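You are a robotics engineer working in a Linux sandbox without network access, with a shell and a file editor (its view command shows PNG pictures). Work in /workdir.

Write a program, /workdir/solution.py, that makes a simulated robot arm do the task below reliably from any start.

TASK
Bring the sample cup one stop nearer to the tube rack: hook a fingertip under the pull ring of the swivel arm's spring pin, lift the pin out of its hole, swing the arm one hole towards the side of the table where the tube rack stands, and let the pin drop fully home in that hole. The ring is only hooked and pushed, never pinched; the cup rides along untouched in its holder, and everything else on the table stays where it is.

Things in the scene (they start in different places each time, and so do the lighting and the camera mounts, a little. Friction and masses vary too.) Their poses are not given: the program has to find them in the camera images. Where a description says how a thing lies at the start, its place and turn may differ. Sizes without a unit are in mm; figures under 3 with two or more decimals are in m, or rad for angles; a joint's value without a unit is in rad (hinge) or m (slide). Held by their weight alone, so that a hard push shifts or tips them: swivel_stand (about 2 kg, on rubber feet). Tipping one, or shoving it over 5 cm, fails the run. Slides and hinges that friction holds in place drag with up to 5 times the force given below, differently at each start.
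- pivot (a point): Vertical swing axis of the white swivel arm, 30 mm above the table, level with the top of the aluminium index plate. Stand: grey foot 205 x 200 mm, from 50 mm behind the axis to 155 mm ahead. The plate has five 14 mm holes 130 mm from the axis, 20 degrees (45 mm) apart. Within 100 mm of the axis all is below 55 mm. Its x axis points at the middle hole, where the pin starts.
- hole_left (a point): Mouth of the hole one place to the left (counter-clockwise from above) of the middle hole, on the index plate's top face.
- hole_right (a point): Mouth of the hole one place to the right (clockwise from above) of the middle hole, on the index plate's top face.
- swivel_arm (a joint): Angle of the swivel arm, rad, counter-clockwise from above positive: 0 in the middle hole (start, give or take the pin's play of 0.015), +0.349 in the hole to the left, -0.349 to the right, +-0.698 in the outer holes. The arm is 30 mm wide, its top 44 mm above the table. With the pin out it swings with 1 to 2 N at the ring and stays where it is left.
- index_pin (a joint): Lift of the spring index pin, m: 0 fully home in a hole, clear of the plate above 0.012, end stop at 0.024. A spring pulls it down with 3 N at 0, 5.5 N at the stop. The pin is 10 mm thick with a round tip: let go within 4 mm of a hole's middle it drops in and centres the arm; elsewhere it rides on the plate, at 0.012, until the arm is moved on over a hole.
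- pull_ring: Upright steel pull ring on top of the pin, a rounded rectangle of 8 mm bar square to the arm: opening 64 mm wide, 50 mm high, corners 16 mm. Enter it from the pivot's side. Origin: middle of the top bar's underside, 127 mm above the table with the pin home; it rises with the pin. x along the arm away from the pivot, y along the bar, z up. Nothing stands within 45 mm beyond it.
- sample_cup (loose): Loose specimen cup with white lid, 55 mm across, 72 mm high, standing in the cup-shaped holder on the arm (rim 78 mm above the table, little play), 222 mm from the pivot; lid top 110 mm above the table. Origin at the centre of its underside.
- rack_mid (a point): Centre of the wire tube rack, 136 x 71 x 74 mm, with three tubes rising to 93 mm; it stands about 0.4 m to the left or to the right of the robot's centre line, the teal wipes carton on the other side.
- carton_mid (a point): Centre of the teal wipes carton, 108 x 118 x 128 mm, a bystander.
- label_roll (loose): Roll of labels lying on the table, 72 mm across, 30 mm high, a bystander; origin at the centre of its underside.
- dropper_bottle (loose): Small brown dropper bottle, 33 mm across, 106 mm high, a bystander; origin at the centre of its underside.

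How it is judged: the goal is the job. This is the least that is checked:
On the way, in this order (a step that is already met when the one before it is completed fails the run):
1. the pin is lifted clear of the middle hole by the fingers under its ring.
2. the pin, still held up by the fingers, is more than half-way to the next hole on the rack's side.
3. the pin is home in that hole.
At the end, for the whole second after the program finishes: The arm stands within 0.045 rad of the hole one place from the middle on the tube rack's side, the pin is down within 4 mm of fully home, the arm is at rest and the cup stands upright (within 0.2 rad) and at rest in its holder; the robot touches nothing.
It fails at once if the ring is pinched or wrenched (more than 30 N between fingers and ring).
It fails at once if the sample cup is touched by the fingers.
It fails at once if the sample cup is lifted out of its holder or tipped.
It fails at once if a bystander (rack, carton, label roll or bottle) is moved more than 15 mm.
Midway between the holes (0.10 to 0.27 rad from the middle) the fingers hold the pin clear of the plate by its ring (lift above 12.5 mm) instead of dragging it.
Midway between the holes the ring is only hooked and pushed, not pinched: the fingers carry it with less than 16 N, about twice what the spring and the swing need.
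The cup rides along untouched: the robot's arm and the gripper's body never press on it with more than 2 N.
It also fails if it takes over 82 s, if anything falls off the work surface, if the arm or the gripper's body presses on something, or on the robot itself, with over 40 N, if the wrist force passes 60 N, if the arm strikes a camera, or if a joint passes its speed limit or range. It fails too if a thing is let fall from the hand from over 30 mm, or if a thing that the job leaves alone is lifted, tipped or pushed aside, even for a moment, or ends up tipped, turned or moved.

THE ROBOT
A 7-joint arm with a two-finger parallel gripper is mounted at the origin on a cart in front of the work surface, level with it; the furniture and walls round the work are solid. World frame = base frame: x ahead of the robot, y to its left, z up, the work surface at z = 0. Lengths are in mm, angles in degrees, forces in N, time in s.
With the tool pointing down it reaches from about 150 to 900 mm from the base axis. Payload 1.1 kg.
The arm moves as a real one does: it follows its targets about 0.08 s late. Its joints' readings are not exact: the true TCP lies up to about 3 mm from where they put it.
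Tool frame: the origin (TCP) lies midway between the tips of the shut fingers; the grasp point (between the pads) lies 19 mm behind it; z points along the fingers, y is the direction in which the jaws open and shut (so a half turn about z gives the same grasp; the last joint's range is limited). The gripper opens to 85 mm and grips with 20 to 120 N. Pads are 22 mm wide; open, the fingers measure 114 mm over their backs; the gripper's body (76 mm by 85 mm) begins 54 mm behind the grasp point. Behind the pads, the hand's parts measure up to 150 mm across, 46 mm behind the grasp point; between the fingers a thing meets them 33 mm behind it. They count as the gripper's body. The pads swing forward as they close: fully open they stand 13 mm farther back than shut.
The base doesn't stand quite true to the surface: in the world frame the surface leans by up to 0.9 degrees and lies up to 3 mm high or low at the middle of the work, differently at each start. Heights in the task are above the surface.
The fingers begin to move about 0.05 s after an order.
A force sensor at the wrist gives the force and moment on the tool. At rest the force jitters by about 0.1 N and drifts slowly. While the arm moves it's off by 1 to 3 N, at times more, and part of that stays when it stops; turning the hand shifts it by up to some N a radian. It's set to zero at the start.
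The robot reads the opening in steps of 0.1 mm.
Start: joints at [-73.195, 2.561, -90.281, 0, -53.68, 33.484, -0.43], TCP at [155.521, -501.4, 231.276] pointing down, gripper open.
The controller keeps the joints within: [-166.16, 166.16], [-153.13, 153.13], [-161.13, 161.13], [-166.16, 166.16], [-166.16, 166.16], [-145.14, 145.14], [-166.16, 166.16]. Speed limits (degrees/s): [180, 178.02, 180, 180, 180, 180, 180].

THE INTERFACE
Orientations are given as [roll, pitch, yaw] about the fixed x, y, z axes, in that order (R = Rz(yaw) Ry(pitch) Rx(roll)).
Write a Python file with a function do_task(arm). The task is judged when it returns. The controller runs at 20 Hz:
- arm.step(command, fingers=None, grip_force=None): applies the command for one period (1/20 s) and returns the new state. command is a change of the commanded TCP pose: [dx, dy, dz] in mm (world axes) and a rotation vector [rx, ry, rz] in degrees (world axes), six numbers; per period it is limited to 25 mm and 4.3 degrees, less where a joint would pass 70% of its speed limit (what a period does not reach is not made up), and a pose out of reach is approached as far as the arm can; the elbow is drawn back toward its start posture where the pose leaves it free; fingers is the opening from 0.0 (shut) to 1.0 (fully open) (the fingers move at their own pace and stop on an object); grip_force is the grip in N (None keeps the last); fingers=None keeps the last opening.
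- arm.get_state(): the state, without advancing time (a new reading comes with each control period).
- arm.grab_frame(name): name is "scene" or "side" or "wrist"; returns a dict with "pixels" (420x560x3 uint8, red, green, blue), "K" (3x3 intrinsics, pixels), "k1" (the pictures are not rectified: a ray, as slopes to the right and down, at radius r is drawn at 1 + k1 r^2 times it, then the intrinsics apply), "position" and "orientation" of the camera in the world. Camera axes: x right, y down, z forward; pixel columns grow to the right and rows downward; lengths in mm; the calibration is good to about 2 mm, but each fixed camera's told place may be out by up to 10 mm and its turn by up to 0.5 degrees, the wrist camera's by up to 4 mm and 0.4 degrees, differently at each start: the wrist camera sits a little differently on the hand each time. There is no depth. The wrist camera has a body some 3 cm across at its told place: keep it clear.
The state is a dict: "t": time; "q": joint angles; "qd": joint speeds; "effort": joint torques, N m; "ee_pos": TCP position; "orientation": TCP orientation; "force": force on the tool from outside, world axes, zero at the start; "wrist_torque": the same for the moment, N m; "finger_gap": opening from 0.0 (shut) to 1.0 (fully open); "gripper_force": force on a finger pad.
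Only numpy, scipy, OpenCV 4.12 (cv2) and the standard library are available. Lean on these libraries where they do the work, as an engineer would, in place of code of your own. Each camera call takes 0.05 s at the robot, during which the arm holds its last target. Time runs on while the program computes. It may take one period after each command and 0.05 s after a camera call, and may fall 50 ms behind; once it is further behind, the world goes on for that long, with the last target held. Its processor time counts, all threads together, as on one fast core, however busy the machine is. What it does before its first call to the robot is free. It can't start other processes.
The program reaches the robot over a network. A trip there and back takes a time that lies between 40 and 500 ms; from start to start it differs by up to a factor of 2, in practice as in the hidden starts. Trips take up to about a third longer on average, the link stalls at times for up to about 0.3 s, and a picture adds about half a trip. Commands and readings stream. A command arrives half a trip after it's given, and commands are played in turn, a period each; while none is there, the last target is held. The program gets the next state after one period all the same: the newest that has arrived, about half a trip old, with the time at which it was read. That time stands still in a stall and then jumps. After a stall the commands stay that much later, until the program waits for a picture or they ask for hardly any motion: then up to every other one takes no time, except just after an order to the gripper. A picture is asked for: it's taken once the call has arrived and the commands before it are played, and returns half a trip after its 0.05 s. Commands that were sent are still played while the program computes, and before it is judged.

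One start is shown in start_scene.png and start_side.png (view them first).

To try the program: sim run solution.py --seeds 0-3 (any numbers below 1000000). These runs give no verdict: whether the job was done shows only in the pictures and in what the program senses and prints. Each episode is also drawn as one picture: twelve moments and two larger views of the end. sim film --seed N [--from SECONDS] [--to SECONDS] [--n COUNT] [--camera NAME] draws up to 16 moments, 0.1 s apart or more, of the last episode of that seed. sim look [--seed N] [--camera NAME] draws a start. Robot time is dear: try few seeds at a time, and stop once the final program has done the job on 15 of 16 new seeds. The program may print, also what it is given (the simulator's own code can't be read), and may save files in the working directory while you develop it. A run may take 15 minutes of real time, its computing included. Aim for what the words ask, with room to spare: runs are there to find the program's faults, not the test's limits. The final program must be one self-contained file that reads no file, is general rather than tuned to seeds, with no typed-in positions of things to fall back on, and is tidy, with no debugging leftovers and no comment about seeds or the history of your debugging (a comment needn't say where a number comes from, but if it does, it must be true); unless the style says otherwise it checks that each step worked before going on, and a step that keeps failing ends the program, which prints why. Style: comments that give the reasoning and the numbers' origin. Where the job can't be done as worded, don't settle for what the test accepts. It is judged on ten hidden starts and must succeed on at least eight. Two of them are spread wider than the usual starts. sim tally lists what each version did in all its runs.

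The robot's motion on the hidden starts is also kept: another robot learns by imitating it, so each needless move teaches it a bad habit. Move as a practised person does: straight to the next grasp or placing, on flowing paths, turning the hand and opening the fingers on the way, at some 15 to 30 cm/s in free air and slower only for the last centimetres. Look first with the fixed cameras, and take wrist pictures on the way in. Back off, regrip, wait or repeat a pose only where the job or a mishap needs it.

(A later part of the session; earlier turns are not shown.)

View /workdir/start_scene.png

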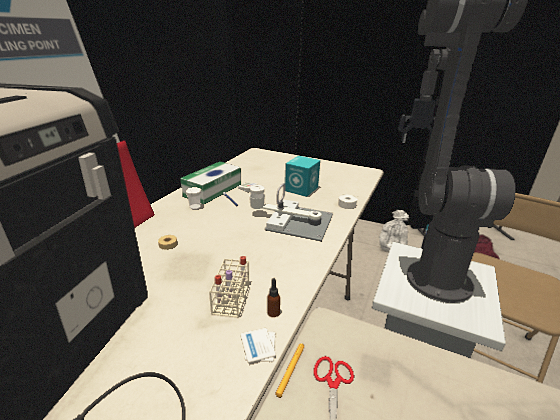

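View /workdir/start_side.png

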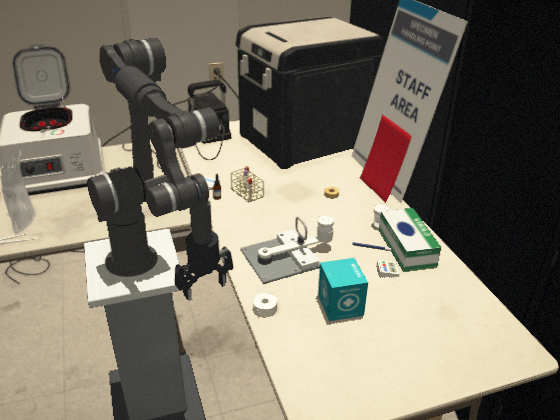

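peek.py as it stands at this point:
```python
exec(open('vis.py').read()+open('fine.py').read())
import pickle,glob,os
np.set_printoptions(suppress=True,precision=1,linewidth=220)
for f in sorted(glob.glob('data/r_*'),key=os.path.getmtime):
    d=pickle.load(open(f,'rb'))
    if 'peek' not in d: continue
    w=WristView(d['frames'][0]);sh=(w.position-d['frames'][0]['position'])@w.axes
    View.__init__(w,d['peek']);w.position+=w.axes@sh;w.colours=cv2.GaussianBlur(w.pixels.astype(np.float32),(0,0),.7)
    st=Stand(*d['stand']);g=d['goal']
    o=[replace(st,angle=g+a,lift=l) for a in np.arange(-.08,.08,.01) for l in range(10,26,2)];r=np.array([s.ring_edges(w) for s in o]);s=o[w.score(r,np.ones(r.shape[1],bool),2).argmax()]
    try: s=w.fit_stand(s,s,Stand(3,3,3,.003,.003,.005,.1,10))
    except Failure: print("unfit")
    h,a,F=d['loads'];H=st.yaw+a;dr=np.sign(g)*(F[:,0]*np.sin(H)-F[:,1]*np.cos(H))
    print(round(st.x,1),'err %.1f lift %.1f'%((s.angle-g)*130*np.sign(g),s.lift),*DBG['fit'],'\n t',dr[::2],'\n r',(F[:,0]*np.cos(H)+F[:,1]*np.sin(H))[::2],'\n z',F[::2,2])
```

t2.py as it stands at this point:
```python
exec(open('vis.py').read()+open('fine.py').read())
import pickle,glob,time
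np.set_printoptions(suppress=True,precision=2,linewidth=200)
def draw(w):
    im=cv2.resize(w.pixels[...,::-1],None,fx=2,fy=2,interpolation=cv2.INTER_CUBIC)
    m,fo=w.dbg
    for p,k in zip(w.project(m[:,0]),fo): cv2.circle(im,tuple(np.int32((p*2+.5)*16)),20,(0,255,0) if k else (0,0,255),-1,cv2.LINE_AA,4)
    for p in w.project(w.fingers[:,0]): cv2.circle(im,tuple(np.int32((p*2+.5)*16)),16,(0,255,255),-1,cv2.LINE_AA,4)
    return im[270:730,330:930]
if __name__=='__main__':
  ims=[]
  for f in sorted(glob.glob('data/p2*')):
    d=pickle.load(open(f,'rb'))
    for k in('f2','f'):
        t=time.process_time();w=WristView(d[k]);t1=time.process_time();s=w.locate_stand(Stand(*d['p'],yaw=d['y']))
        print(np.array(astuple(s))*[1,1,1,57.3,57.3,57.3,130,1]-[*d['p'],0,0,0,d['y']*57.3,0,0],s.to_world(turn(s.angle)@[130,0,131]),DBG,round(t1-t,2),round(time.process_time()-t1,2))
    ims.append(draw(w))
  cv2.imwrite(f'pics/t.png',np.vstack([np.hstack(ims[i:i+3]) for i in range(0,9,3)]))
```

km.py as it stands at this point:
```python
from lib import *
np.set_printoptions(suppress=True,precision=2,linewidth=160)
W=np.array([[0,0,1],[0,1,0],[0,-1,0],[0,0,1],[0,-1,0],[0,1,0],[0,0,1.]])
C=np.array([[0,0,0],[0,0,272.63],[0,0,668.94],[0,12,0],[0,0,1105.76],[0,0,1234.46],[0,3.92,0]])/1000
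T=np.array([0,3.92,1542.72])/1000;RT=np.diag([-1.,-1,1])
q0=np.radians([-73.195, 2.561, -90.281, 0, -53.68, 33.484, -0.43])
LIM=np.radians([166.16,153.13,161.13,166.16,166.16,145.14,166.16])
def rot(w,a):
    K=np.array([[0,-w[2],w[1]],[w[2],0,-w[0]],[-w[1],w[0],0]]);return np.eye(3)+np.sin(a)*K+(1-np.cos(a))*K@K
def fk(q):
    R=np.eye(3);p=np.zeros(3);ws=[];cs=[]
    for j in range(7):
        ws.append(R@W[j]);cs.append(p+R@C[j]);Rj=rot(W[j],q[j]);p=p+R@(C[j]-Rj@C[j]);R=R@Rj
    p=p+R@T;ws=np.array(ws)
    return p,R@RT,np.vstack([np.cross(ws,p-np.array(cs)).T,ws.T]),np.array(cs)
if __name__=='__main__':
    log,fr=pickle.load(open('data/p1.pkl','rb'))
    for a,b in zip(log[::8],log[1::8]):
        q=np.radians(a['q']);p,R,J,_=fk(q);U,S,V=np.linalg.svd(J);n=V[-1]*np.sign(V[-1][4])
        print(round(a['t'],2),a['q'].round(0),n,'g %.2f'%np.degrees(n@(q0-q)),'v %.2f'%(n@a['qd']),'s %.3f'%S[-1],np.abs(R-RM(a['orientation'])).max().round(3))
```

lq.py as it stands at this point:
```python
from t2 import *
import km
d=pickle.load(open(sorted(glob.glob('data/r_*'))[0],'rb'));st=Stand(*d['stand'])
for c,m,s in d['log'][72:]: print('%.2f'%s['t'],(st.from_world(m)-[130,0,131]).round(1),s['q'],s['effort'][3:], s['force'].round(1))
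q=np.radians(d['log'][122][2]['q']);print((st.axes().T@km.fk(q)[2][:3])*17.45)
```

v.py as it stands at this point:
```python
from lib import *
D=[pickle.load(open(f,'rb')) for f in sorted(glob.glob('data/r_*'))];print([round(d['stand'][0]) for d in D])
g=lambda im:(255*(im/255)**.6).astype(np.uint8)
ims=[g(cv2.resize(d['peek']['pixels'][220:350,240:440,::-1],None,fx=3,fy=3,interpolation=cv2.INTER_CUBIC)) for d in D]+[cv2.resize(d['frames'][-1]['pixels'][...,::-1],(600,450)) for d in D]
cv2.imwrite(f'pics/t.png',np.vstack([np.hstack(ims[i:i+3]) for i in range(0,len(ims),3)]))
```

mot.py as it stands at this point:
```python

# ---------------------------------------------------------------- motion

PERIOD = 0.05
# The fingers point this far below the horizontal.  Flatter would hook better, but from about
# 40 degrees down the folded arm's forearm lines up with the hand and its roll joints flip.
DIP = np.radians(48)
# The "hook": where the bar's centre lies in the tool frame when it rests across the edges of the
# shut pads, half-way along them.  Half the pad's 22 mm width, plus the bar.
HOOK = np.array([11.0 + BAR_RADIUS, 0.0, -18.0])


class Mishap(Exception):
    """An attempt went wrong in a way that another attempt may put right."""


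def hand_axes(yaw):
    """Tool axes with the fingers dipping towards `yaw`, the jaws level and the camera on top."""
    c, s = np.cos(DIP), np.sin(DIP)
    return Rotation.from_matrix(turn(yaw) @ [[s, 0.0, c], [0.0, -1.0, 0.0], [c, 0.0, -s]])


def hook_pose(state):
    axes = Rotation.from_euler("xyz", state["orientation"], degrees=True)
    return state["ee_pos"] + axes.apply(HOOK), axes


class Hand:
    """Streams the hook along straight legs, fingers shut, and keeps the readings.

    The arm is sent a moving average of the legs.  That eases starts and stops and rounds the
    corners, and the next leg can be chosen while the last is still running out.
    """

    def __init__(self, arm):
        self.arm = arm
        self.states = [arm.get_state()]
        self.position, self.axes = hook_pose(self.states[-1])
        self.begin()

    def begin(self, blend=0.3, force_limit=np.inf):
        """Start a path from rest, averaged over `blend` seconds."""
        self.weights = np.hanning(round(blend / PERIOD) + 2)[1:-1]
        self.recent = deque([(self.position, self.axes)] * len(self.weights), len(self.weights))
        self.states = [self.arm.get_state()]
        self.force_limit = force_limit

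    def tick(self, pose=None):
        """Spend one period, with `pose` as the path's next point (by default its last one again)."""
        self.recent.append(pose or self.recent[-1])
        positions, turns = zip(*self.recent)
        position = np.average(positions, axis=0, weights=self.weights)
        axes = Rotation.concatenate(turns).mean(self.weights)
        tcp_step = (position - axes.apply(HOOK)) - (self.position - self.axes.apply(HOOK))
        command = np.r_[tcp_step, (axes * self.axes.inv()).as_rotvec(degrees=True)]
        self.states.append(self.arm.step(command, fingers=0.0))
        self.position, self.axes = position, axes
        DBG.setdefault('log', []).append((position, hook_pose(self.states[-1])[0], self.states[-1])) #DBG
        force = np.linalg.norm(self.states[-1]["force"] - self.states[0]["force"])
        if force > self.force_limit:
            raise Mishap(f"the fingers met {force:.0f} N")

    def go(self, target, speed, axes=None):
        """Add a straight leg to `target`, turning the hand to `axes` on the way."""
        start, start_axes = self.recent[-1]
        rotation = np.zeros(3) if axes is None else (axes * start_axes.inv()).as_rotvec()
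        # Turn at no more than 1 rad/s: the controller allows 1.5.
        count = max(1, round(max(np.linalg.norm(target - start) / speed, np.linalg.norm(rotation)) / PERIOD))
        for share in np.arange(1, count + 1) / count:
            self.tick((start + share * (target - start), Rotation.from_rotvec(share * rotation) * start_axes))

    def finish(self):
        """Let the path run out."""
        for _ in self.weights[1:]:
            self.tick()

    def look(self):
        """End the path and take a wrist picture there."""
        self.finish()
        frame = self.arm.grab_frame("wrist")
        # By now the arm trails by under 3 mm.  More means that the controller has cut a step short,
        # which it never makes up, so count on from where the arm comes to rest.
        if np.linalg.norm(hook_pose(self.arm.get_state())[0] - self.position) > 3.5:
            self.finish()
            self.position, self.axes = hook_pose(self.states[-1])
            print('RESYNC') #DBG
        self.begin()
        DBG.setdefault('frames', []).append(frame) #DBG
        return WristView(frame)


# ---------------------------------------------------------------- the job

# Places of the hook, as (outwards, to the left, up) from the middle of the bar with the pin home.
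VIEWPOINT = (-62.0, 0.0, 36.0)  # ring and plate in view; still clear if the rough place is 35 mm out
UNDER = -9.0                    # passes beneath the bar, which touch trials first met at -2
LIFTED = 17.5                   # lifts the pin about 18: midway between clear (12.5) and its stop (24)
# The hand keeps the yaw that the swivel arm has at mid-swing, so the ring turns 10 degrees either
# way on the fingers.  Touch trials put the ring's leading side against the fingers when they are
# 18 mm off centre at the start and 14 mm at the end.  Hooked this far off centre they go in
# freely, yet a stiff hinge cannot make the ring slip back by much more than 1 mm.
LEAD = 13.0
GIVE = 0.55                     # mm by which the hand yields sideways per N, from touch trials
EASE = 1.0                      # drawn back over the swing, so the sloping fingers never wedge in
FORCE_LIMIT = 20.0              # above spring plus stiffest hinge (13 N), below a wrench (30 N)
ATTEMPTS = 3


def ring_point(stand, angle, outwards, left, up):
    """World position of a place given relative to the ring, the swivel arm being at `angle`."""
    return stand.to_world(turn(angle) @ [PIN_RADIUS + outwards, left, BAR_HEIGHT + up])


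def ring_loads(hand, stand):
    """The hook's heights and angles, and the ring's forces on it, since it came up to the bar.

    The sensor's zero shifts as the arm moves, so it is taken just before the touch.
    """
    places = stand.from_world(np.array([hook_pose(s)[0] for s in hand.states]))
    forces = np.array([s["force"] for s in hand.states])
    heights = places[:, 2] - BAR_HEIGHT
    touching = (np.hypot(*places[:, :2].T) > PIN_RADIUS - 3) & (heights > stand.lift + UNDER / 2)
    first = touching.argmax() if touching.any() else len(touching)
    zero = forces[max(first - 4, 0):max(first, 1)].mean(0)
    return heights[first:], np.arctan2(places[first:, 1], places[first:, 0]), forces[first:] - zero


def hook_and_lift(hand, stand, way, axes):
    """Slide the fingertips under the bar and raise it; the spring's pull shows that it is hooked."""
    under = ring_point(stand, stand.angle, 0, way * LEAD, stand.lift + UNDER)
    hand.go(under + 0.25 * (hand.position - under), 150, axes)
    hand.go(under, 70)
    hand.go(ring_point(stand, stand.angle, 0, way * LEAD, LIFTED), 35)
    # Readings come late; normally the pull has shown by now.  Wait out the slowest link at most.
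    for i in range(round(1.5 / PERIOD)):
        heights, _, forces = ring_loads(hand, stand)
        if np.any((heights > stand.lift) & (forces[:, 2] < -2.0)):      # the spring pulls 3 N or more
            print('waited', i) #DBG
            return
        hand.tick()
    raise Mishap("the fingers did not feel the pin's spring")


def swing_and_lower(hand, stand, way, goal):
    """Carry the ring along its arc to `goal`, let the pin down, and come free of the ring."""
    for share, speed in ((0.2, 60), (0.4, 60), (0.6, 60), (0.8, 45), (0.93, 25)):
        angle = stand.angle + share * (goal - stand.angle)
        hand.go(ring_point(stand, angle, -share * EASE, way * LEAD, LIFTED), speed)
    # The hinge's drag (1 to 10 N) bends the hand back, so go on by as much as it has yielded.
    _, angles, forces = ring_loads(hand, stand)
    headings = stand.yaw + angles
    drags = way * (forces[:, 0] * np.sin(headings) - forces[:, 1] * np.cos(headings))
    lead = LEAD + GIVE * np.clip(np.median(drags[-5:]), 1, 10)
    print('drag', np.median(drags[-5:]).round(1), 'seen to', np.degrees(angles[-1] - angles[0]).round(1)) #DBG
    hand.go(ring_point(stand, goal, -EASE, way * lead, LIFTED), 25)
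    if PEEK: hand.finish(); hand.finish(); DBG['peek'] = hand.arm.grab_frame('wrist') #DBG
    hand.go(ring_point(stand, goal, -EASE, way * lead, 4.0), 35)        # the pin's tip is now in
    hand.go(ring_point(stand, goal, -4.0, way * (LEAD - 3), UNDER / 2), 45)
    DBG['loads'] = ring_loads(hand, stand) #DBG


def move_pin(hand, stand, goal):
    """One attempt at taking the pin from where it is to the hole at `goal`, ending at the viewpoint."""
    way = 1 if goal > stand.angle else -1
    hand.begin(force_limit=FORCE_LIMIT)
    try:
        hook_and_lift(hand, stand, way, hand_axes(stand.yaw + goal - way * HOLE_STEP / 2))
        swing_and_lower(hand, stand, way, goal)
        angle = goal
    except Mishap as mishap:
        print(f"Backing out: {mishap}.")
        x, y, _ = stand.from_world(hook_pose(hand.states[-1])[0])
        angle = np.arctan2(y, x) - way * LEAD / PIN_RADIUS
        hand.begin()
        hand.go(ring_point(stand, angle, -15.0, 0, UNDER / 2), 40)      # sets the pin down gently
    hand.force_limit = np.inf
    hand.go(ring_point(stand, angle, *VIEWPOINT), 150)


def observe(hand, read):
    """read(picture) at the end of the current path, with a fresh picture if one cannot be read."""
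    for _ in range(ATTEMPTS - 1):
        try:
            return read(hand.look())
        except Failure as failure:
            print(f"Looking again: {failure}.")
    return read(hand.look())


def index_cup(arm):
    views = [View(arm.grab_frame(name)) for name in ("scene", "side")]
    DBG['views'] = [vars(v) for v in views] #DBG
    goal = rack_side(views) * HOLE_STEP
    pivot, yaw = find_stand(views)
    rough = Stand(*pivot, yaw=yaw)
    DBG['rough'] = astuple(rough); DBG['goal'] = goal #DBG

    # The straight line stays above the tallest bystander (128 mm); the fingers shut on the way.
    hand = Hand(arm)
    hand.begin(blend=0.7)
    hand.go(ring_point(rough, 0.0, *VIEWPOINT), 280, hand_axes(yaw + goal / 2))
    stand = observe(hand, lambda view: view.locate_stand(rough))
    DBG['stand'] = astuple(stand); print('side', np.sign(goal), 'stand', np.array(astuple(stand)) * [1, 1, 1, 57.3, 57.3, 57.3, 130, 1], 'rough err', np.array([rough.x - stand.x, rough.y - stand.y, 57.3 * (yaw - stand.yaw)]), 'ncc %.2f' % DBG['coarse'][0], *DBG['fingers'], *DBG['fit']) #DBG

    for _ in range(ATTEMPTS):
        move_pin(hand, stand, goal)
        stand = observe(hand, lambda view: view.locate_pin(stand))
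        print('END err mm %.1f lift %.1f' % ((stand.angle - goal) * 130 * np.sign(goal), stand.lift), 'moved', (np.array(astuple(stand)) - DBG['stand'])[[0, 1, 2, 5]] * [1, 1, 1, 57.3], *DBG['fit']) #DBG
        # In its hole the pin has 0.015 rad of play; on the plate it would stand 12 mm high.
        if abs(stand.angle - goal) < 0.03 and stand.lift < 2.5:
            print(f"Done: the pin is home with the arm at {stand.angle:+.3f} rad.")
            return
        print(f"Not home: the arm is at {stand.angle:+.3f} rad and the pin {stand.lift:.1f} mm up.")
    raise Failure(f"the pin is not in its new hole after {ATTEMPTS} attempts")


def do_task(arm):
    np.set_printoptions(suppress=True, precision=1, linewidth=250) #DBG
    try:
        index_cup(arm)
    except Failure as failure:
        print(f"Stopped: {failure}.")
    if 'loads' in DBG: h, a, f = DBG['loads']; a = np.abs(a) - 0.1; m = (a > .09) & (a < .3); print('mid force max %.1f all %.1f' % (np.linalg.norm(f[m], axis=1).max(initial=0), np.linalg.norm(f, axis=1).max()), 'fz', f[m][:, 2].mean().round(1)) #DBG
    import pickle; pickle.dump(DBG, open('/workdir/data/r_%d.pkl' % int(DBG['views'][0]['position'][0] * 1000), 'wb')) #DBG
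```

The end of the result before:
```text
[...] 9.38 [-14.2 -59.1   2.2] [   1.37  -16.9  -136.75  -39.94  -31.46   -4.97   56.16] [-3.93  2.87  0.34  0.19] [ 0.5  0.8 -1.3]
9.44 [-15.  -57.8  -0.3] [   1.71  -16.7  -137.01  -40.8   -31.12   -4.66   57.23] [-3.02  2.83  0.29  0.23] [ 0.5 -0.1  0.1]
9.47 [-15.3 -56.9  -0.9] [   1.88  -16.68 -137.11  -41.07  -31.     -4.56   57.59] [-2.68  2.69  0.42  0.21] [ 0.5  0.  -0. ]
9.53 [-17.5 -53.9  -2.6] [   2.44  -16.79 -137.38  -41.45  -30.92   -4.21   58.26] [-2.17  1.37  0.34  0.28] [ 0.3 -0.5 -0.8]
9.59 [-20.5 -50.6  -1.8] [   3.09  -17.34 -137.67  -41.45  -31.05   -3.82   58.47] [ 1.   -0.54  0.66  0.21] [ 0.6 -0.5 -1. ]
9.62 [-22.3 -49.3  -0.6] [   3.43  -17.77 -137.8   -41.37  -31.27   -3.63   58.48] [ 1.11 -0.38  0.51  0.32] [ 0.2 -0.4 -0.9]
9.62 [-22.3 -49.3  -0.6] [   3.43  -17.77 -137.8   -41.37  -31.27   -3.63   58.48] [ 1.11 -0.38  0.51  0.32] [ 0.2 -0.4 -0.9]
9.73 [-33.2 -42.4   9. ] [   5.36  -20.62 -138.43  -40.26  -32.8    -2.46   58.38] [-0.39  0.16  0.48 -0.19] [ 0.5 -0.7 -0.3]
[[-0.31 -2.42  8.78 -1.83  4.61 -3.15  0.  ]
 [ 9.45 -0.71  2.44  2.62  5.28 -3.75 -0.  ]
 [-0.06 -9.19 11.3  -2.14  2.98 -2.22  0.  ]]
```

```bash
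cd /workdir; sed -i 's/append((position, hook_pose(self.states\[-1\])\[0\], self.states\[-1\]))/append((position, hook_pose(self.states[-1])[0], dict(self.states[-1], cmd=command)))/; s/^LIFTED = 17.5 /LIFTED = 15.5 /' mot.py
rm data/r_*;(cat vis.py fine.py mot.py; echo PEEK=1) > dev.py; sim run dev.py --seeds 6-11 | grep -v -e drawn -e printed; python3 peek.py | grep err
cat > lq.py <<'E'
from t2 import *
import km
rows=[]
for f in sorted(glob.glob('data/r_*'))[:8]:
    d=pickle.load(open(f,'rb'));st=Stand(*d['stand']);S=[l[2] for l in d['log']];t=np.array([s['t'] for s in S])
    gaps=[i+1 for i in np.where(np.diff(t)>.33)[0] if np.abs(S[i]['cmd']).max()<.5 and i>30];a,b=gaps[0],gaps[-1]
    q=np.radians(S[a+2]['q']);Q=[]
    for s in S[a:b]:
        for k in(0,1):q=q+np.linalg.pinv(km.fk(q)[2])@np.r_[s['cmd'][:3]/2000,np.radians(s['cmd'][3:])/2]
        Q.append(np.degrees(q))
    Q=np.array(Q);M=np.array([s['q'] for s in S[a:b+2]]);tm=t[a:b+2];E=np.array([s['effort'] for s in S[a:b+2]])
    def qc(D):return np.array([np.interp(tm,tm[0]+D+.05*np.arange(len(Q)),c) for c in Q.T]).T
    D=min(np.arange(0,1,.005),key=lambda D:((qc(D)-M)[:,6]**2).sum()+.1*((qc(D)-M)**2).sum());e=M-qc(D)
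    F=np.array([s['force'][2] for s in S[a:b+2]]);c=(F<F[0]-2.5).argmax()
    print(round(st.x,1),'D %.2f'%D,'err at touch',e[c+4],'end',e[-1],'swing dq',Q[-1]-Q[-33],'height',d['loads'][0].max().round(1))
    ims=[]
    for j in range(6):
        im=np.full((200,300,3),255,np.uint8);X=(tm-tm[0])*65
        for y in(20,60,100,140,180):cv2.line(im,(0,y),(300,y),(210,)*3)
        cv2.line(im,(int(X[c]),0),(int(X[c]),200),(200,)*3);im[:,0]=0;im[0]=0
        for v,col in((e[:,j]*200,(0,0,255)),(np.clip(np.gradient(qc(D)[:,j])*300,-90,90),(0,160,0)),((E[:,j]-E[0,j])*[6,4,4,15,15,25][j],(255,0,0))):
            cv2.polylines(im,[np.int32(np.c_[X,100-v])],0,col,1,cv2.LINE_AA)
        ims.append(im)
    rows.append(np.hstack(ims))
cv2.imwrite('pics/t.png',np.vstack(rows))
E
python3 lq.py
```

View /workdir/pics/t.png

```text
seed 6: ran (11.72 s, 0.23 s of it while the program computed)
  peaks (forces smoothed over 0.04 s; joint_speed as a share of its limit): {'wrist_N': 9.84, 'joint_speed': 0.21}
    side 1.0 stand [459.7 -85.    7.7  -0.3   0.6  -3.6   1.    0. ] rough err [15.5  3.  -2.4] ncc 0.76 [-2.8  3.5 -1.5] 0.9 0.84 0.98
    waited 5
    drag 4.0 seen to 7.8
    END err mm 2.0 lift 0.2 moved [ 0.7  0.6 -0.1  0. ] 0.82 0.95
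    Done: the pin is home with the arm at +0.364 rad.
    mid force max 9.7 all 10.5 fz -4.8
seed 7: ran (17.97 s, 0.35 s of it while the program computed)
  peaks (forces smoothed over 0.04 s; joint_speed as a share of its limit): {'wrist_N': 12.27, 'joint_speed': 0.26}
    side 1.0 stand [445.2   8.2   5.3   0.1  -0.3  -8.8  -0.6   0. ] rough err [-9.5  7.5 -0.2] ncc 0.70 [-2.   0.8 -1.2] 0.94 0.84 0.95
    waited 5
    drag 5.3 seen to 7.0
    END err mm -7.7 lift 11.1 moved [1.6 1.4 1.  0.2] 0.89 0.94
    Not home: the arm is at +0.290 rad and the pin 11.1 mm up.
    waited 15
    drag 2.6 seen to 0.4
    RESYNC
    END err mm -1.5 lift -0.3 moved [1.7 1.4 0.8 0.2] 0.88 0.94
    Done: the pin is home with the arm at +0.337 rad.
    mid force max 9.2 all 10.5 fz -4.2
seed 8: ran (16.35 s, 0.33 s of it while the program computed)
  peaks (forces smoothed over 0.04 s; joint_speed as a share of its limit): {'wrist_N': 8.86, 'joint_speed': 0.25}
    side 1.0 stand [412.2  89.6   3.9  -0.5   0.2  10.2   0.7  -0. ] rough err [  6.  -12.8  -1.2] ncc 0.71 [-3.1  0.5 -0.4] 0.81 0.81 0.94
    waited 2
    drag 5.6 seen to 11.2
    END err mm -6.9 lift 11.4 moved [1.2 3.6 0.8 0.3] 0.8 0.91
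    Not home: the arm is at +0.296 rad and the pin 11.4 mm up.
    waited 12
    drag 1.7 seen to 0.5
    RESYNC
    END err mm -1.1 lift 0.1 moved [1.7 5.3 0.9 0.4] 0.88 0.92
    Done: the pin is home with the arm at +0.340 rad.
    mid force max 5.8 all 9.1 fz -2.5
seed 9: ran (11.83 s, 0.24 s of it while the program computed)
  peaks (forces smoothed over 0.04 s; joint_speed as a share of its limit): {'wrist_N': 9.27, 'joint_speed': 0.28}
    side -1.0 stand [433.1 -27.    6.   -0.5   0.3  10.    0.8   0. ] rough err [-12.5  11.3  -1. ] ncc 0.77 [-2.7  3.9  0.2] 0.79 0.84 0.95
    waited 7
    drag 3.5 seen to -9.1
    RESYNC
    END err mm -2.3 lift -0.1 moved [-0.5 -0.7 -0.6  0.1] 0.82 0.94
    Done: the pin is home with the arm at -0.332 rad.
    mid force max 7.5 all 8.0 fz -2.6
seed 10: ran (11.19 s, 0.22 s of it while the program computed)
  peaks (forces smoothed over 0.04 s; joint_speed as a share of its limit): {'wrist_N': 8.99, 'joint_speed': 0.27}
    side -1.0 stand [ 413.9 -153.6    4.4   -0.     0.4  -11.3    0.2   -0. ] rough err [-5.2 12.1 -0.7] ncc 0.74 [-3.6 -0.9  0. ] 0.96 0.86 0.88
    waited 3
    drag 2.3 seen to -7.8
    RESYNC
    END err mm -0.7 lift -0.3 moved [-0.8 -0.8  0.3  0.1] 0.88 0.92
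    Done: the pin is home with the arm at -0.344 rad.
    mid force max 9.2 all 9.2 fz -4.7
seed 11: ran (11.97 s, 0.23 s of it while the program computed)
  peaks (forces smoothed over 0.04 s; joint_speed as a share of its limit): {'wrist_N': 9.74, 'joint_speed': 0.34}
    side -1.0 stand [454.3 -81.7  -0.4  -0.7  -0.6 -15.8  -1.1  -0. ] rough err [-7.5  2.8  0.8] ncc 0.72 [-4.   2.6 -0.8] 0.77 0.66 0.97
    waited 5
    drag 3.5 seen to -7.4
    END err mm 0.6 lift 0.0 moved [ 0.  -0.7  0.4  0. ] 0.74 0.93
    Done: the pin is home with the arm at -0.354 rad.
    mid force max 9.8 all 9.8 fz -4.9
6 run
433.1 err -2.3 lift 22.2 0.62 0.94 
459.7 err 2.7 lift 20.7 0.63 0.97 
445.2 err -1.2 lift 18.6 0.6 0.97 
412.2 err 9.1 lift 16.0 0.24 0.67 
413.9 err -0.0 lift 19.8 0.61 0.91 
454.3 err 0.5 lift 20.4 0.58 1.0 
459.7 D 0.45 err at touch [ 0.    0.1  -0.09  0.11  0.15  0.01 -0.1 ] end [ 0.14 -0.16  0.1  -0.1   0.7   0.95  0.12] swing dq [ 6.67 -3.01 -1.95 -7.   -1.44 -4.1  11.42] height 18.6
445.2 D 0.67 err at touch [ 0.07 -0.73  0.09 -0.34  0.08  1.09  0.47] end [-0.08 -0.57 -0.33 -0.15  1.65  1.7   0.06] swing dq [ -5.29 -12.31  -5.05  10.2   -6.79  -0.21 -13.54] height 17.6
454.3 D 0.48 err at touch [ 0.23  0.21  0.19 -0.14 -1.01 -0.75  0.23] end [ 0.22  0.17  0.55 -0.19 -1.03 -0.58  0.36] swing dq [ -6.81  -2.93  -1.42   8.91  -2.17  -4.37 -13.5 ] height 18.6
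412.2 D 0.62 err at touch [ 0.46 -1.18  0.44 -2.48  0.06  1.4   2.99] end [ 0.73 -1.71 -1.28 -0.82  5.38  5.35  1.22] swing dq [ -8.89 -13.03  -5.8    8.36  -4.33   4.8  -13.09] height 18.1
413.9 D 0.60 err at touch [-0.02 -0.7   0.21  0.5  -0.24  0.85 -0.59] end [ 0.06 -0.25 -0.04  0.07  0.67  0.63  0.01] swing dq [  5.21 -12.35  -5.16 -10.24  -6.88  -0.46  13.56] height 17.8
433.1 D 0.51 err at touch [ 0.1  -0.41  0.02 -0.3   0.17  0.82  0.45] end [ 0.17 -0.19  0.06  0.07  0.36  0.32  0.03] swing dq [  2.91 -12.84  -5.01  -8.86  -7.81  -1.4   11.25] height 17.6
```

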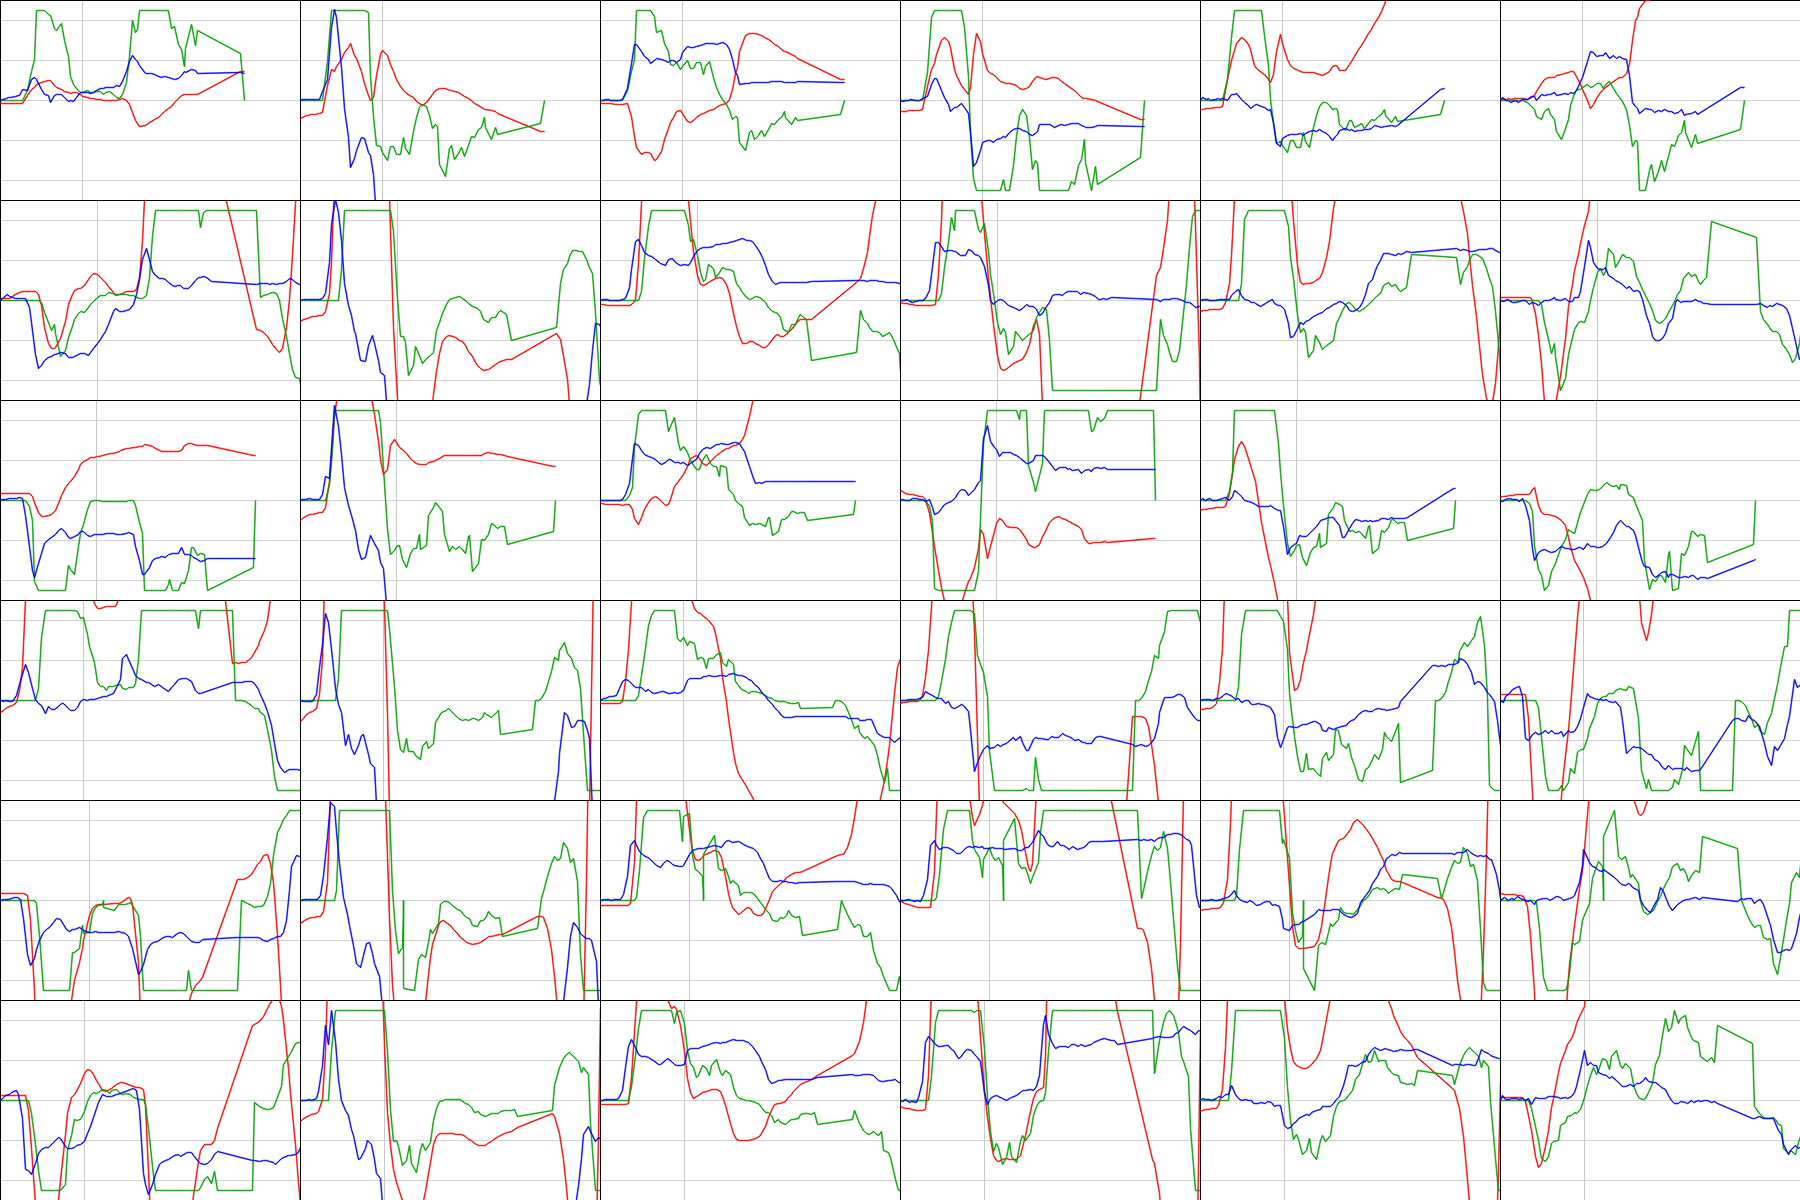

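```bash
cd /workdir; cat > lc.py <<'E'
from t2 import *
import km,os
np.set_printoptions(precision=1,linewidth=250)
HOOK=np.array([15,0,-18.]);data=[]
for f in sorted(glob.glob('data/r_*'),key=os.path.getmtime):
    d=pickle.load(open(f,'rb'));st=Stand(*d['stand']);g=np.sign(d['goal'])
    def pol(P):
        P=st.from_world(np.array(P));return np.c_[np.hypot(P[:,0],P[:,1])-130.65,g*np.arctan2(P[:,1],P[:,0])*130-13,P[:,2]-131]
    C=pol([l[0] for l in d['log']]);M=pol([l[1] for l in d['log']]);S=[l[2] for l in d['log']]
    a=np.argmax((M[:,0]>-3)&(M[:,0]<5)&(np.abs(M[:,1])<5)&(M[:,2]>0)&(M[:,2]<20));b=a+np.argmax(M[a:,0]<-9)
    print(round(st.x,1),g,S[a]['q'].round())
    for n,v in zip('rtz',M[a:b:2].T):print(' ',n,' '.join('%5.1f'%x for x in v))
    for j in range(6):print(' q%d'%(j+1),' '.join('%5.1f'%(s['q'][j]-S[a]['q'][j]) for s in S[a:b:2]))
    print(' fz',' '.join('%5.1f'%(s['force'][2]) for s in S[a:b:2]))
E
python3 lc.py
```

```text
433.1 -1.0 [  -5.  -14. -132.    9.  -31.  -10.  -12.]
  r  -1.0  -1.0  -0.9  -0.7  -0.6  -0.5  -0.6  -0.7  -1.1  -0.9  -0.6  -0.3  -0.4  -0.6  -0.7  -0.8  -0.9  -1.0  -1.0  -1.0  -1.0  -1.0  -1.0  -1.1  -1.0  -0.8  -0.7  -0.9  -1.2  -3.8
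  t  -0.1   0.3   0.2  -0.0  -0.1  -0.2  -0.3  -0.1   2.8   8.7  14.6  20.1  26.4  31.0  34.7  37.3  39.5  41.9  43.8  44.9  44.9  44.9  44.8  44.6  44.5  44.6  44.5  44.6  44.4  43.7
  z   0.2   5.2   8.5  13.3  15.1  15.7  15.6  15.5  15.4  15.9  16.5  17.3  17.6  17.5  17.5  17.5  17.5  17.4  17.4  17.3  17.3  17.3  17.3  17.2  16.1  13.5  10.4   7.8   5.4   3.6
 q1   0.0   0.0   0.1   0.2   0.2   0.2   0.2   0.2  -0.8  -2.2  -3.5  -4.7  -6.1  -7.1  -7.9  -8.5  -9.0  -9.5  -9.9 -10.1 -10.1 -10.1 -10.1 -10.1 -10.2 -10.2 -10.3 -10.3 -10.1  -9.8
 q2   0.0  -0.5  -0.9  -1.4  -1.5  -1.6  -1.6  -1.6  -1.6  -1.6  -1.6  -1.7  -1.8  -1.9  -1.9  -2.0  -2.1  -2.1  -2.2  -2.2  -2.2  -2.2  -2.2  -2.2  -2.1  -1.8  -1.5  -1.3  -1.2  -1.5
 q3   0.0   0.3   0.4   0.7   0.8   0.8   0.8   0.8   0.8   0.8   0.8   0.8   0.7   0.5   0.4   0.3   0.3   0.2   0.1   0.1   0.1   0.1   0.1   0.1  -0.1  -0.3  -0.5  -0.7  -1.0  -1.6
 q4   0.0  -0.4  -0.7  -1.1  -1.2  -1.3  -1.3  -1.1   0.9   3.2   5.3   7.2   9.4  10.9  12.0  12.8  13.5  14.2  14.7  15.0  15.0  15.0  15.0  15.2  15.6  16.2  16.8  17.1  17.3  16.9
 q5   0.0  -0.4  -0.6  -0.9  -1.0  -1.1  -1.1  -1.1  -1.0  -0.7  -0.5  -0.3  -0.1   0.1   0.2   0.3   0.3   0.4   0.4   0.4   0.4   0.4   0.4   0.4   0.7   1.0   1.3   1.5   1.7   1.7
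 q6   0.0   0.4   0.6   0.9   1.1   1.1   1.1   1.2   1.5   2.0   2.5   3.0   3.7   4.1   4.5   4.7   4.9   5.2   5.4   5.4   5.4   5.4   5.4   5.4   5.4   5.2   5.1   4.8   4.4   3.7
 fz  -4.3  -4.4  -4.8  -5.1  -5.2  -5.4  -5.3  -5.2  -5.0  -5.2  -5.3  -5.0  -5.4  -5.5  -5.7  -5.4  -5.3  -5.2  -5.0  -5.2  -5.2  -5.2  -5.2  -5.2  -4.6  -4.8  -4.7  -4.7  -3.8  -2.7
459.7 1.0 [ -22.   -7. -127.   42.  -31.   -3.  -60.]
  r  -0.6  -0.5  -0.4  -0.3  -0.2  -0.2  -0.1   0.3   1.0   1.1   1.0   0.9   0.8   0.7   0.6   0.6   0.6   0.4   0.4   0.4   0.4   0.3   0.1   0.3   0.6   1.0   0.7  -0.1  -4.1
  t   0.5   0.5   0.6   0.6   0.6   0.8   2.5   5.3  12.7  18.0  24.2  28.9  33.3  36.9  39.4  41.6  44.1  47.4  47.4  47.4  47.4  47.3  47.1  47.2  47.6  48.0  47.5  46.7  43.7
  z   1.8   6.5   9.4  13.7  15.4  15.6  15.8  16.6  18.1  18.4  18.6  18.6  18.6  18.6  18.6  18.6  18.5  18.1  18.1  18.1  18.1  18.0  17.6  16.8  14.3  11.2   8.0   5.3   2.7
 q1   0.0   0.1   0.1   0.1   0.2   0.2   0.4   0.8   1.9   2.7   3.6   4.3   5.0   5.5   5.8   6.2   6.6   7.0   7.0   7.0   7.0   7.0   7.0   7.0   7.0   7.0   6.8   6.4   5.7
 q2   0.0  -0.4  -0.7  -1.1  -1.3  -1.3  -1.3  -1.5  -1.9  -2.2  -2.7  -3.0  -3.3  -3.6  -3.8  -4.0  -4.2  -4.4  -4.4  -4.4  -4.4  -4.4  -4.4  -4.4  -4.2  -3.9  -3.6  -3.4  -3.5
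 q3   0.0   0.3   0.5   0.7   0.8   0.9   0.9   0.8   0.7   0.5   0.3   0.0  -0.2  -0.4  -0.5  -0.6  -0.8  -1.0  -1.0  -1.0  -1.0  -1.0  -1.1  -1.3  -1.5  -1.8  -2.0  -2.3  -2.8
 q4   0.0  -0.8  -1.4  -2.1  -2.4  -2.5  -2.7  -3.1  -4.1  -4.9  -5.8  -6.5  -7.2  -7.8  -8.2  -8.7  -9.1  -9.6  -9.6  -9.6  -9.6  -9.6  -9.6  -9.2  -8.6  -7.8  -6.8  -5.6  -4.7
 q5   0.0  -0.3  -0.6  -0.9  -1.0  -1.0  -1.0  -1.1  -1.2  -1.3  -1.5  -1.6  -1.7  -1.7  -1.8  -1.8  -1.8  -1.9  -1.9  -1.9  -1.9  -1.8  -1.7  -1.4  -1.0  -0.6  -0.2   0.1   0.3
 q6   0.0   0.2   0.3   0.4   0.5   0.5   0.5   0.3  -0.2  -0.7  -1.2  -1.6  -1.9  -2.2  -2.3  -2.5  -2.7  -2.8  -2.8  -2.8  -2.8  -2.8  -2.8  -2.8  -2.8  -2.8  -2.8  -2.6  -2.3
 fz  -4.3  -5.0  -4.9  -4.7  -5.3  -5.4  -5.6  -6.0  -5.8  -5.2  -4.9  -5.3  -5.0  -5.8  -5.0  -5.1  -5.8  -5.3  -5.3  -5.4  -5.3  -5.2  -4.9  -4.7  -4.8  -4.3  -3.9  -3.3  -2.6
445.2 1.0 [  -3.  -12. -130.    7.  -31.  -11.   -9.]
  r  -1.2  -1.1  -1.0  -0.9  -0.7  -0.7  -0.8  -1.1  -1.4  -1.2  -0.9  -0.0  -0.1  -0.4  -0.6  -0.6  -0.7  -0.9  -0.9  -0.9  -0.9  -0.9  -0.8  -0.8  -0.9  -0.6   0.6   1.0   0.0  -7.0
  t  -0.8  -1.0  -1.4  -1.3  -1.2  -1.0  -0.2   3.4   9.4  15.7  21.7  27.1  30.6  35.2  37.8  39.7  42.0  46.3  46.3  46.3  46.3  46.3  46.2  46.1  46.1  46.1  46.4  45.4  43.8  42.6
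  z   0.4   3.6   8.3  11.9  14.6  15.1  15.0  15.1  15.0  15.3  16.0  17.4  17.6  17.5  17.5  17.5  17.4  17.1  17.1  17.1  17.1  17.1  17.0  16.5  14.5  11.9  10.4   8.6   6.6   6.0
 q1   0.0   0.0   0.0   0.0   0.1   0.1   0.4   1.4   2.7   4.2   5.6   6.8   7.6   8.7   9.3   9.7  10.2  11.2  11.2  11.2  11.2  11.2  11.2  11.2  11.2  11.3  11.3  11.1  10.5   9.9
 q2   0.0  -0.3  -0.8  -1.2  -1.5  -1.5  -1.5  -1.5  -1.5  -1.5  -1.6  -1.7  -1.7  -1.9  -2.0  -2.0  -2.1  -2.3  -2.3  -2.3  -2.3  -2.3  -2.3  -2.2  -2.1  -1.8  -1.5  -1.3  -1.3  -2.3
 q3   0.0   0.1   0.4   0.6   0.7   0.7   0.7   0.7   0.7   0.7   0.7   0.7   0.6   0.4   0.3   0.2   0.1  -0.1  -0.1  -0.1  -0.1  -0.1  -0.2  -0.3  -0.5  -0.6  -0.8  -1.0  -1.3  -1.9
 q4   0.0  -0.2  -0.5  -0.7  -0.9  -1.0  -1.5  -3.4  -5.8  -8.4 -10.9 -13.1 -14.5 -16.3 -17.3 -18.1 -19.0 -20.6 -20.6 -20.6 -20.6 -20.6 -20.7 -20.9 -21.2 -21.6 -21.7 -21.7 -20.8 -19.0
 q5   0.0  -0.2  -0.5  -0.8  -0.9  -0.9  -0.9  -0.9  -1.0  -1.0  -1.0  -1.1  -1.1  -1.0  -0.9  -0.8  -0.8  -0.6  -0.6  -0.6  -0.6  -0.6  -0.5  -0.3  -0.0   0.2   0.6   0.8   0.9   0.4
 q6   0.0   0.2   0.6   0.9   1.1   1.1   1.1   1.1   1.1   1.1   1.1   1.1   1.2   1.4   1.5   1.6   1.8   2.1   2.1   2.1   2.1   2.1   2.1   2.1   2.1   1.9   1.5   1.1   0.5   0.4
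 fz  -3.8  -4.0  -4.7  -4.4  -5.0  -5.1  -4.9  -4.9  -5.3  -4.6  -5.4  -5.3  -5.0  -5.3  -5.2  -5.3  -5.0  -5.3  -5.4  -5.3  -5.2  -5.3  -5.3  -4.9  -4.6  -0.9   6.0   2.1  -0.5  -1.1
412.2 1.0 [   3.  -15. -133.   29.  -32.   -8.  -40.]
  r  -0.7  -0.6  -0.5  -0.4  -0.3  -0.7  -1.2  -1.2  -1.4  -1.5  -1.4  -1.3  -0.7  -0.3   0.1   0.4   0.5   0.1   0.1   0.1   0.2   0.2   0.2   0.2   1.3   1.5   1.2  -3.4
  t   0.4   0.4   0.5   0.5   0.8   2.8   8.3  13.3  21.0  25.4  30.6  35.5  38.4  40.4  42.4  44.6  46.9  48.1  48.1  48.1  48.1  47.9  47.8  48.5  48.5  47.9  46.4  43.6
  z   1.6   5.5   9.4  13.0  15.3  15.3  14.9  14.9  14.9  15.0  15.2  15.7  16.6  17.2  17.9  18.2  18.2  18.0  18.0  18.0  17.9  17.6  16.5  12.7  10.5   7.8   5.8   2.4
 q1   0.0   0.1   0.2   0.3   0.4   0.8   2.0   3.0   4.7   5.6   6.8   7.9   8.6   9.1   9.7  10.3  10.8  11.1  11.1  11.1  11.1  11.1  11.1  11.1  11.1  10.7  10.3   9.2
 q2   0.0  -0.4  -0.8  -1.2  -1.4  -1.5  -1.5  -1.6  -1.8  -2.0  -2.1  -2.3  -2.5  -2.6  -2.7  -2.8  -2.9  -3.1  -3.1  -3.1  -3.1  -3.1  -3.0  -2.7  -2.4  -2.2  -2.0  -2.3
 q3   0.0   0.2   0.5   0.7   0.9   0.9   0.9   0.9   0.9   0.9   0.9   0.9   0.9   0.9   0.9   0.9   0.8   0.7   0.7   0.7   0.7   0.6   0.3   0.0  -0.2  -0.5  -0.8  -1.4
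 q4   0.0  -0.7  -1.5  -2.1  -2.6  -3.3  -4.9  -6.4  -8.7 -10.2 -11.9 -13.7 -14.8 -15.7 -16.6 -17.6 -18.5 -18.8 -18.8 -18.8 -18.8 -18.8 -18.8 -18.4 -17.9 -16.8 -15.7 -13.8
 q5   0.0  -0.3  -0.7  -0.9  -1.1  -1.1  -1.4  -1.7  -2.1  -2.4  -2.7  -2.9  -3.0  -3.1  -3.2  -3.2  -3.2  -3.1  -3.1  -3.1  -3.1  -2.9  -2.5  -1.9  -1.5  -0.9  -0.4  -0.1
 q6   0.0   0.2   0.4   0.6   0.6   0.6   0.1  -0.4  -1.2  -1.6  -2.0  -2.4  -2.6  -2.7  -2.8  -3.0  -3.0  -3.0  -3.0  -3.0  -2.9  -2.9  -2.9  -2.9  -3.1  -3.2  -3.2  -2.9
 fz  -3.7  -3.9  -4.1  -4.5  -4.3  -4.5  -4.3  -4.3  -4.6  -3.9  -4.3  -4.2  -4.7  -5.1  -4.4  -3.7  -4.6  -4.3  -4.3  -4.3  -4.3  -4.1  -3.7  -2.8   3.8   1.7   0.1  -0.5
413.9 -1.0 [ -18.  -12. -131.   -6.  -30.  -11.    8.]
  r  -0.9  -0.8  -0.8  -0.6  -0.4  -0.5  -0.4  -0.5  -0.5  -0.3  -0.1   0.1   0.1  -0.1  -0.3  -0.4  -0.5  -0.6  -0.6  -0.6  -0.6  -0.5  -0.5  -0.5  -0.6  -0.7  -1.4  -7.5
  t  -0.0   0.0   0.0   0.1   0.1   0.2   1.4   4.6  10.6  17.5  23.0  28.4  33.5  36.7  38.9  41.1  43.6  46.1  46.1  46.1  46.1  46.0  45.9  45.9  45.8  46.1  44.9  43.6
  z   0.8   4.5   4.5  13.0  14.4  14.9  15.5  15.6  15.8  16.1  16.7  17.3  17.8  17.7  17.7  17.7  17.6  17.5  17.5  17.5  17.5  17.4  16.8  13.9  10.8   8.0   4.9   3.6
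 q1   0.0  -0.0  -0.0  -0.1  -0.1  -0.1  -0.5  -1.3  -2.7  -4.2  -5.5  -6.8  -8.0  -8.7  -9.3  -9.8 -10.3 -10.9 -10.9 -10.9 -10.9 -10.9 -10.9 -11.0 -11.0 -11.0 -10.7 -10.0
 q2   0.0  -0.4  -0.4  -1.2  -1.4  -1.4  -1.5  -1.5  -1.5  -1.6  -1.7  -1.9  -2.0  -2.1  -2.2  -2.3  -2.4  -2.5  -2.5  -2.5  -2.5  -2.5  -2.5  -2.3  -2.0  -1.7  -1.5  -2.3
 q3   0.0   0.2   0.2   0.6   0.7   0.7   0.8   0.9   0.9   0.9   0.9   0.9   0.8   0.8   0.7   0.6   0.5   0.4   0.4   0.4   0.4   0.3   0.2  -0.0  -0.2  -0.4  -0.8  -1.5
 q4   0.0   0.2   0.2   0.7   0.7   0.8   1.5   3.0   5.5   8.3  10.6  12.9  15.0  16.3  17.1  18.0  19.0  19.9  19.9  19.9  19.9  20.0  20.2  20.7  21.0  21.1  20.9  19.2
 q5   0.0  -0.2  -0.2  -0.8  -0.9  -1.0  -1.0  -1.1  -1.1  -1.2  -1.2  -1.2  -1.3  -1.3  -1.3  -1.2  -1.2  -1.1  -1.1  -1.1  -1.1  -1.0  -0.8  -0.5  -0.2   0.0   0.3  -0.1
 q6   0.0   0.3   0.3   0.9   1.0   1.1   1.1   1.1   1.1   1.1   1.1   1.4   1.7   1.8   2.0   2.1   2.3   2.5   2.5   2.5   2.5   2.5   2.5   2.4   2.1   1.9   1.2   0.8
 fz  -4.5  -4.6  -4.6  -5.1  -5.2  -5.3  -4.9  -5.3  -5.2  -5.8  -4.6  -5.4  -5.3  -5.1  -4.9  -4.9  -5.3  -5.0  -5.0  -5.0  -4.9  -5.0  -4.7  -3.8  -3.8  -3.6  -3.2  -0.9
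454.3 -1.0 [  -1.   -8. -130.  -43.  -28.   -3.   59.]
  r  -0.9  -0.8  -0.7  -0.6  -0.5  -0.4  -0.4   0.1   0.7   1.2   1.2   1.1   1.0   0.9   0.8   0.7   0.7   0.5   0.5   0.5   0.5   0.5   0.3   0.5   0.6   0.8   0.8   0.3  -2.3
  t   1.3   1.3   1.3   1.2   1.3   1.4   2.2   6.1  12.2  17.4  23.1  26.7  32.7  36.3  38.4  40.8  43.2  46.7  46.7  46.7  46.7  46.7  46.6  46.6  46.8  47.4  47.1  46.6  44.0
  z   0.5   5.4   9.1  11.6  14.8  15.4  15.3  16.3  17.5  18.3  18.5  18.6  18.6  18.6  18.6  18.6  18.5  18.2  18.2  18.2  18.2  18.2  17.8  17.0  14.8  10.9   7.9   6.0   3.3
 q1   0.0  -0.0  -0.0  -0.0  -0.0  -0.0  -0.1  -0.8  -1.7  -2.5  -3.3  -3.9  -4.8  -5.3  -5.6  -6.0  -6.3  -6.8  -6.8  -6.8  -6.8  -6.8  -6.8  -6.8  -6.8  -6.8  -6.7  -6.5  -5.9
 q2   0.0  -0.5  -0.8  -1.1  -1.4  -1.4  -1.5  -1.7  -2.0  -2.3  -2.7  -2.9  -3.3  -3.6  -3.7  -3.9  -4.1  -4.4  -4.4  -4.4  -4.4  -4.4  -4.4  -4.3  -4.2  -3.8  -3.5  -3.3  -3.3
 q3   0.0   0.3   0.6   0.7   1.0   1.0   1.0   1.0   1.0   0.9   0.8   0.7   0.5   0.3   0.2   0.1   0.0  -0.1  -0.1  -0.1  -0.1  -0.1  -0.2  -0.4  -0.6  -1.0  -1.3  -1.5  -2.0
 q4   0.0   1.1   1.8   2.4   3.0   3.1   3.3   4.1   5.1   6.1   7.2   7.8   9.1   9.8  10.3  10.8  11.3  12.0  12.0  12.0  12.0  12.0  12.0  11.6  11.0  10.1   8.9   8.1   6.6
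 q5   0.0  -0.6  -1.0  -1.2  -1.6  -1.6  -1.7  -1.9  -2.2  -2.4  -2.6  -2.8  -3.1  -3.2  -3.3  -3.4  -3.5  -3.6  -3.6  -3.6  -3.6  -3.6  -3.5  -3.2  -2.8  -2.3  -1.8  -1.5  -1.0
 q6   0.0   0.0   0.0   0.0   0.1   0.1   0.1  -0.4  -0.9  -1.4  -2.0  -2.3  -2.9  -3.2  -3.4  -3.6  -3.8  -3.9  -3.9  -3.9  -3.9  -3.9  -3.9  -3.9  -3.9  -3.9  -3.9  -3.9  -3.6
 fz  -3.5  -3.9  -4.7  -4.5  -4.9  -4.7  -5.4  -5.5  -4.4  -4.9  -4.8  -5.0  -5.1  -5.3  -4.9  -5.1  -4.6  -5.0  -5.1  -5.1  -5.1  -4.8  -4.9  -4.2  -4.2  -4.2  -3.9  -3.7  -3.1
```

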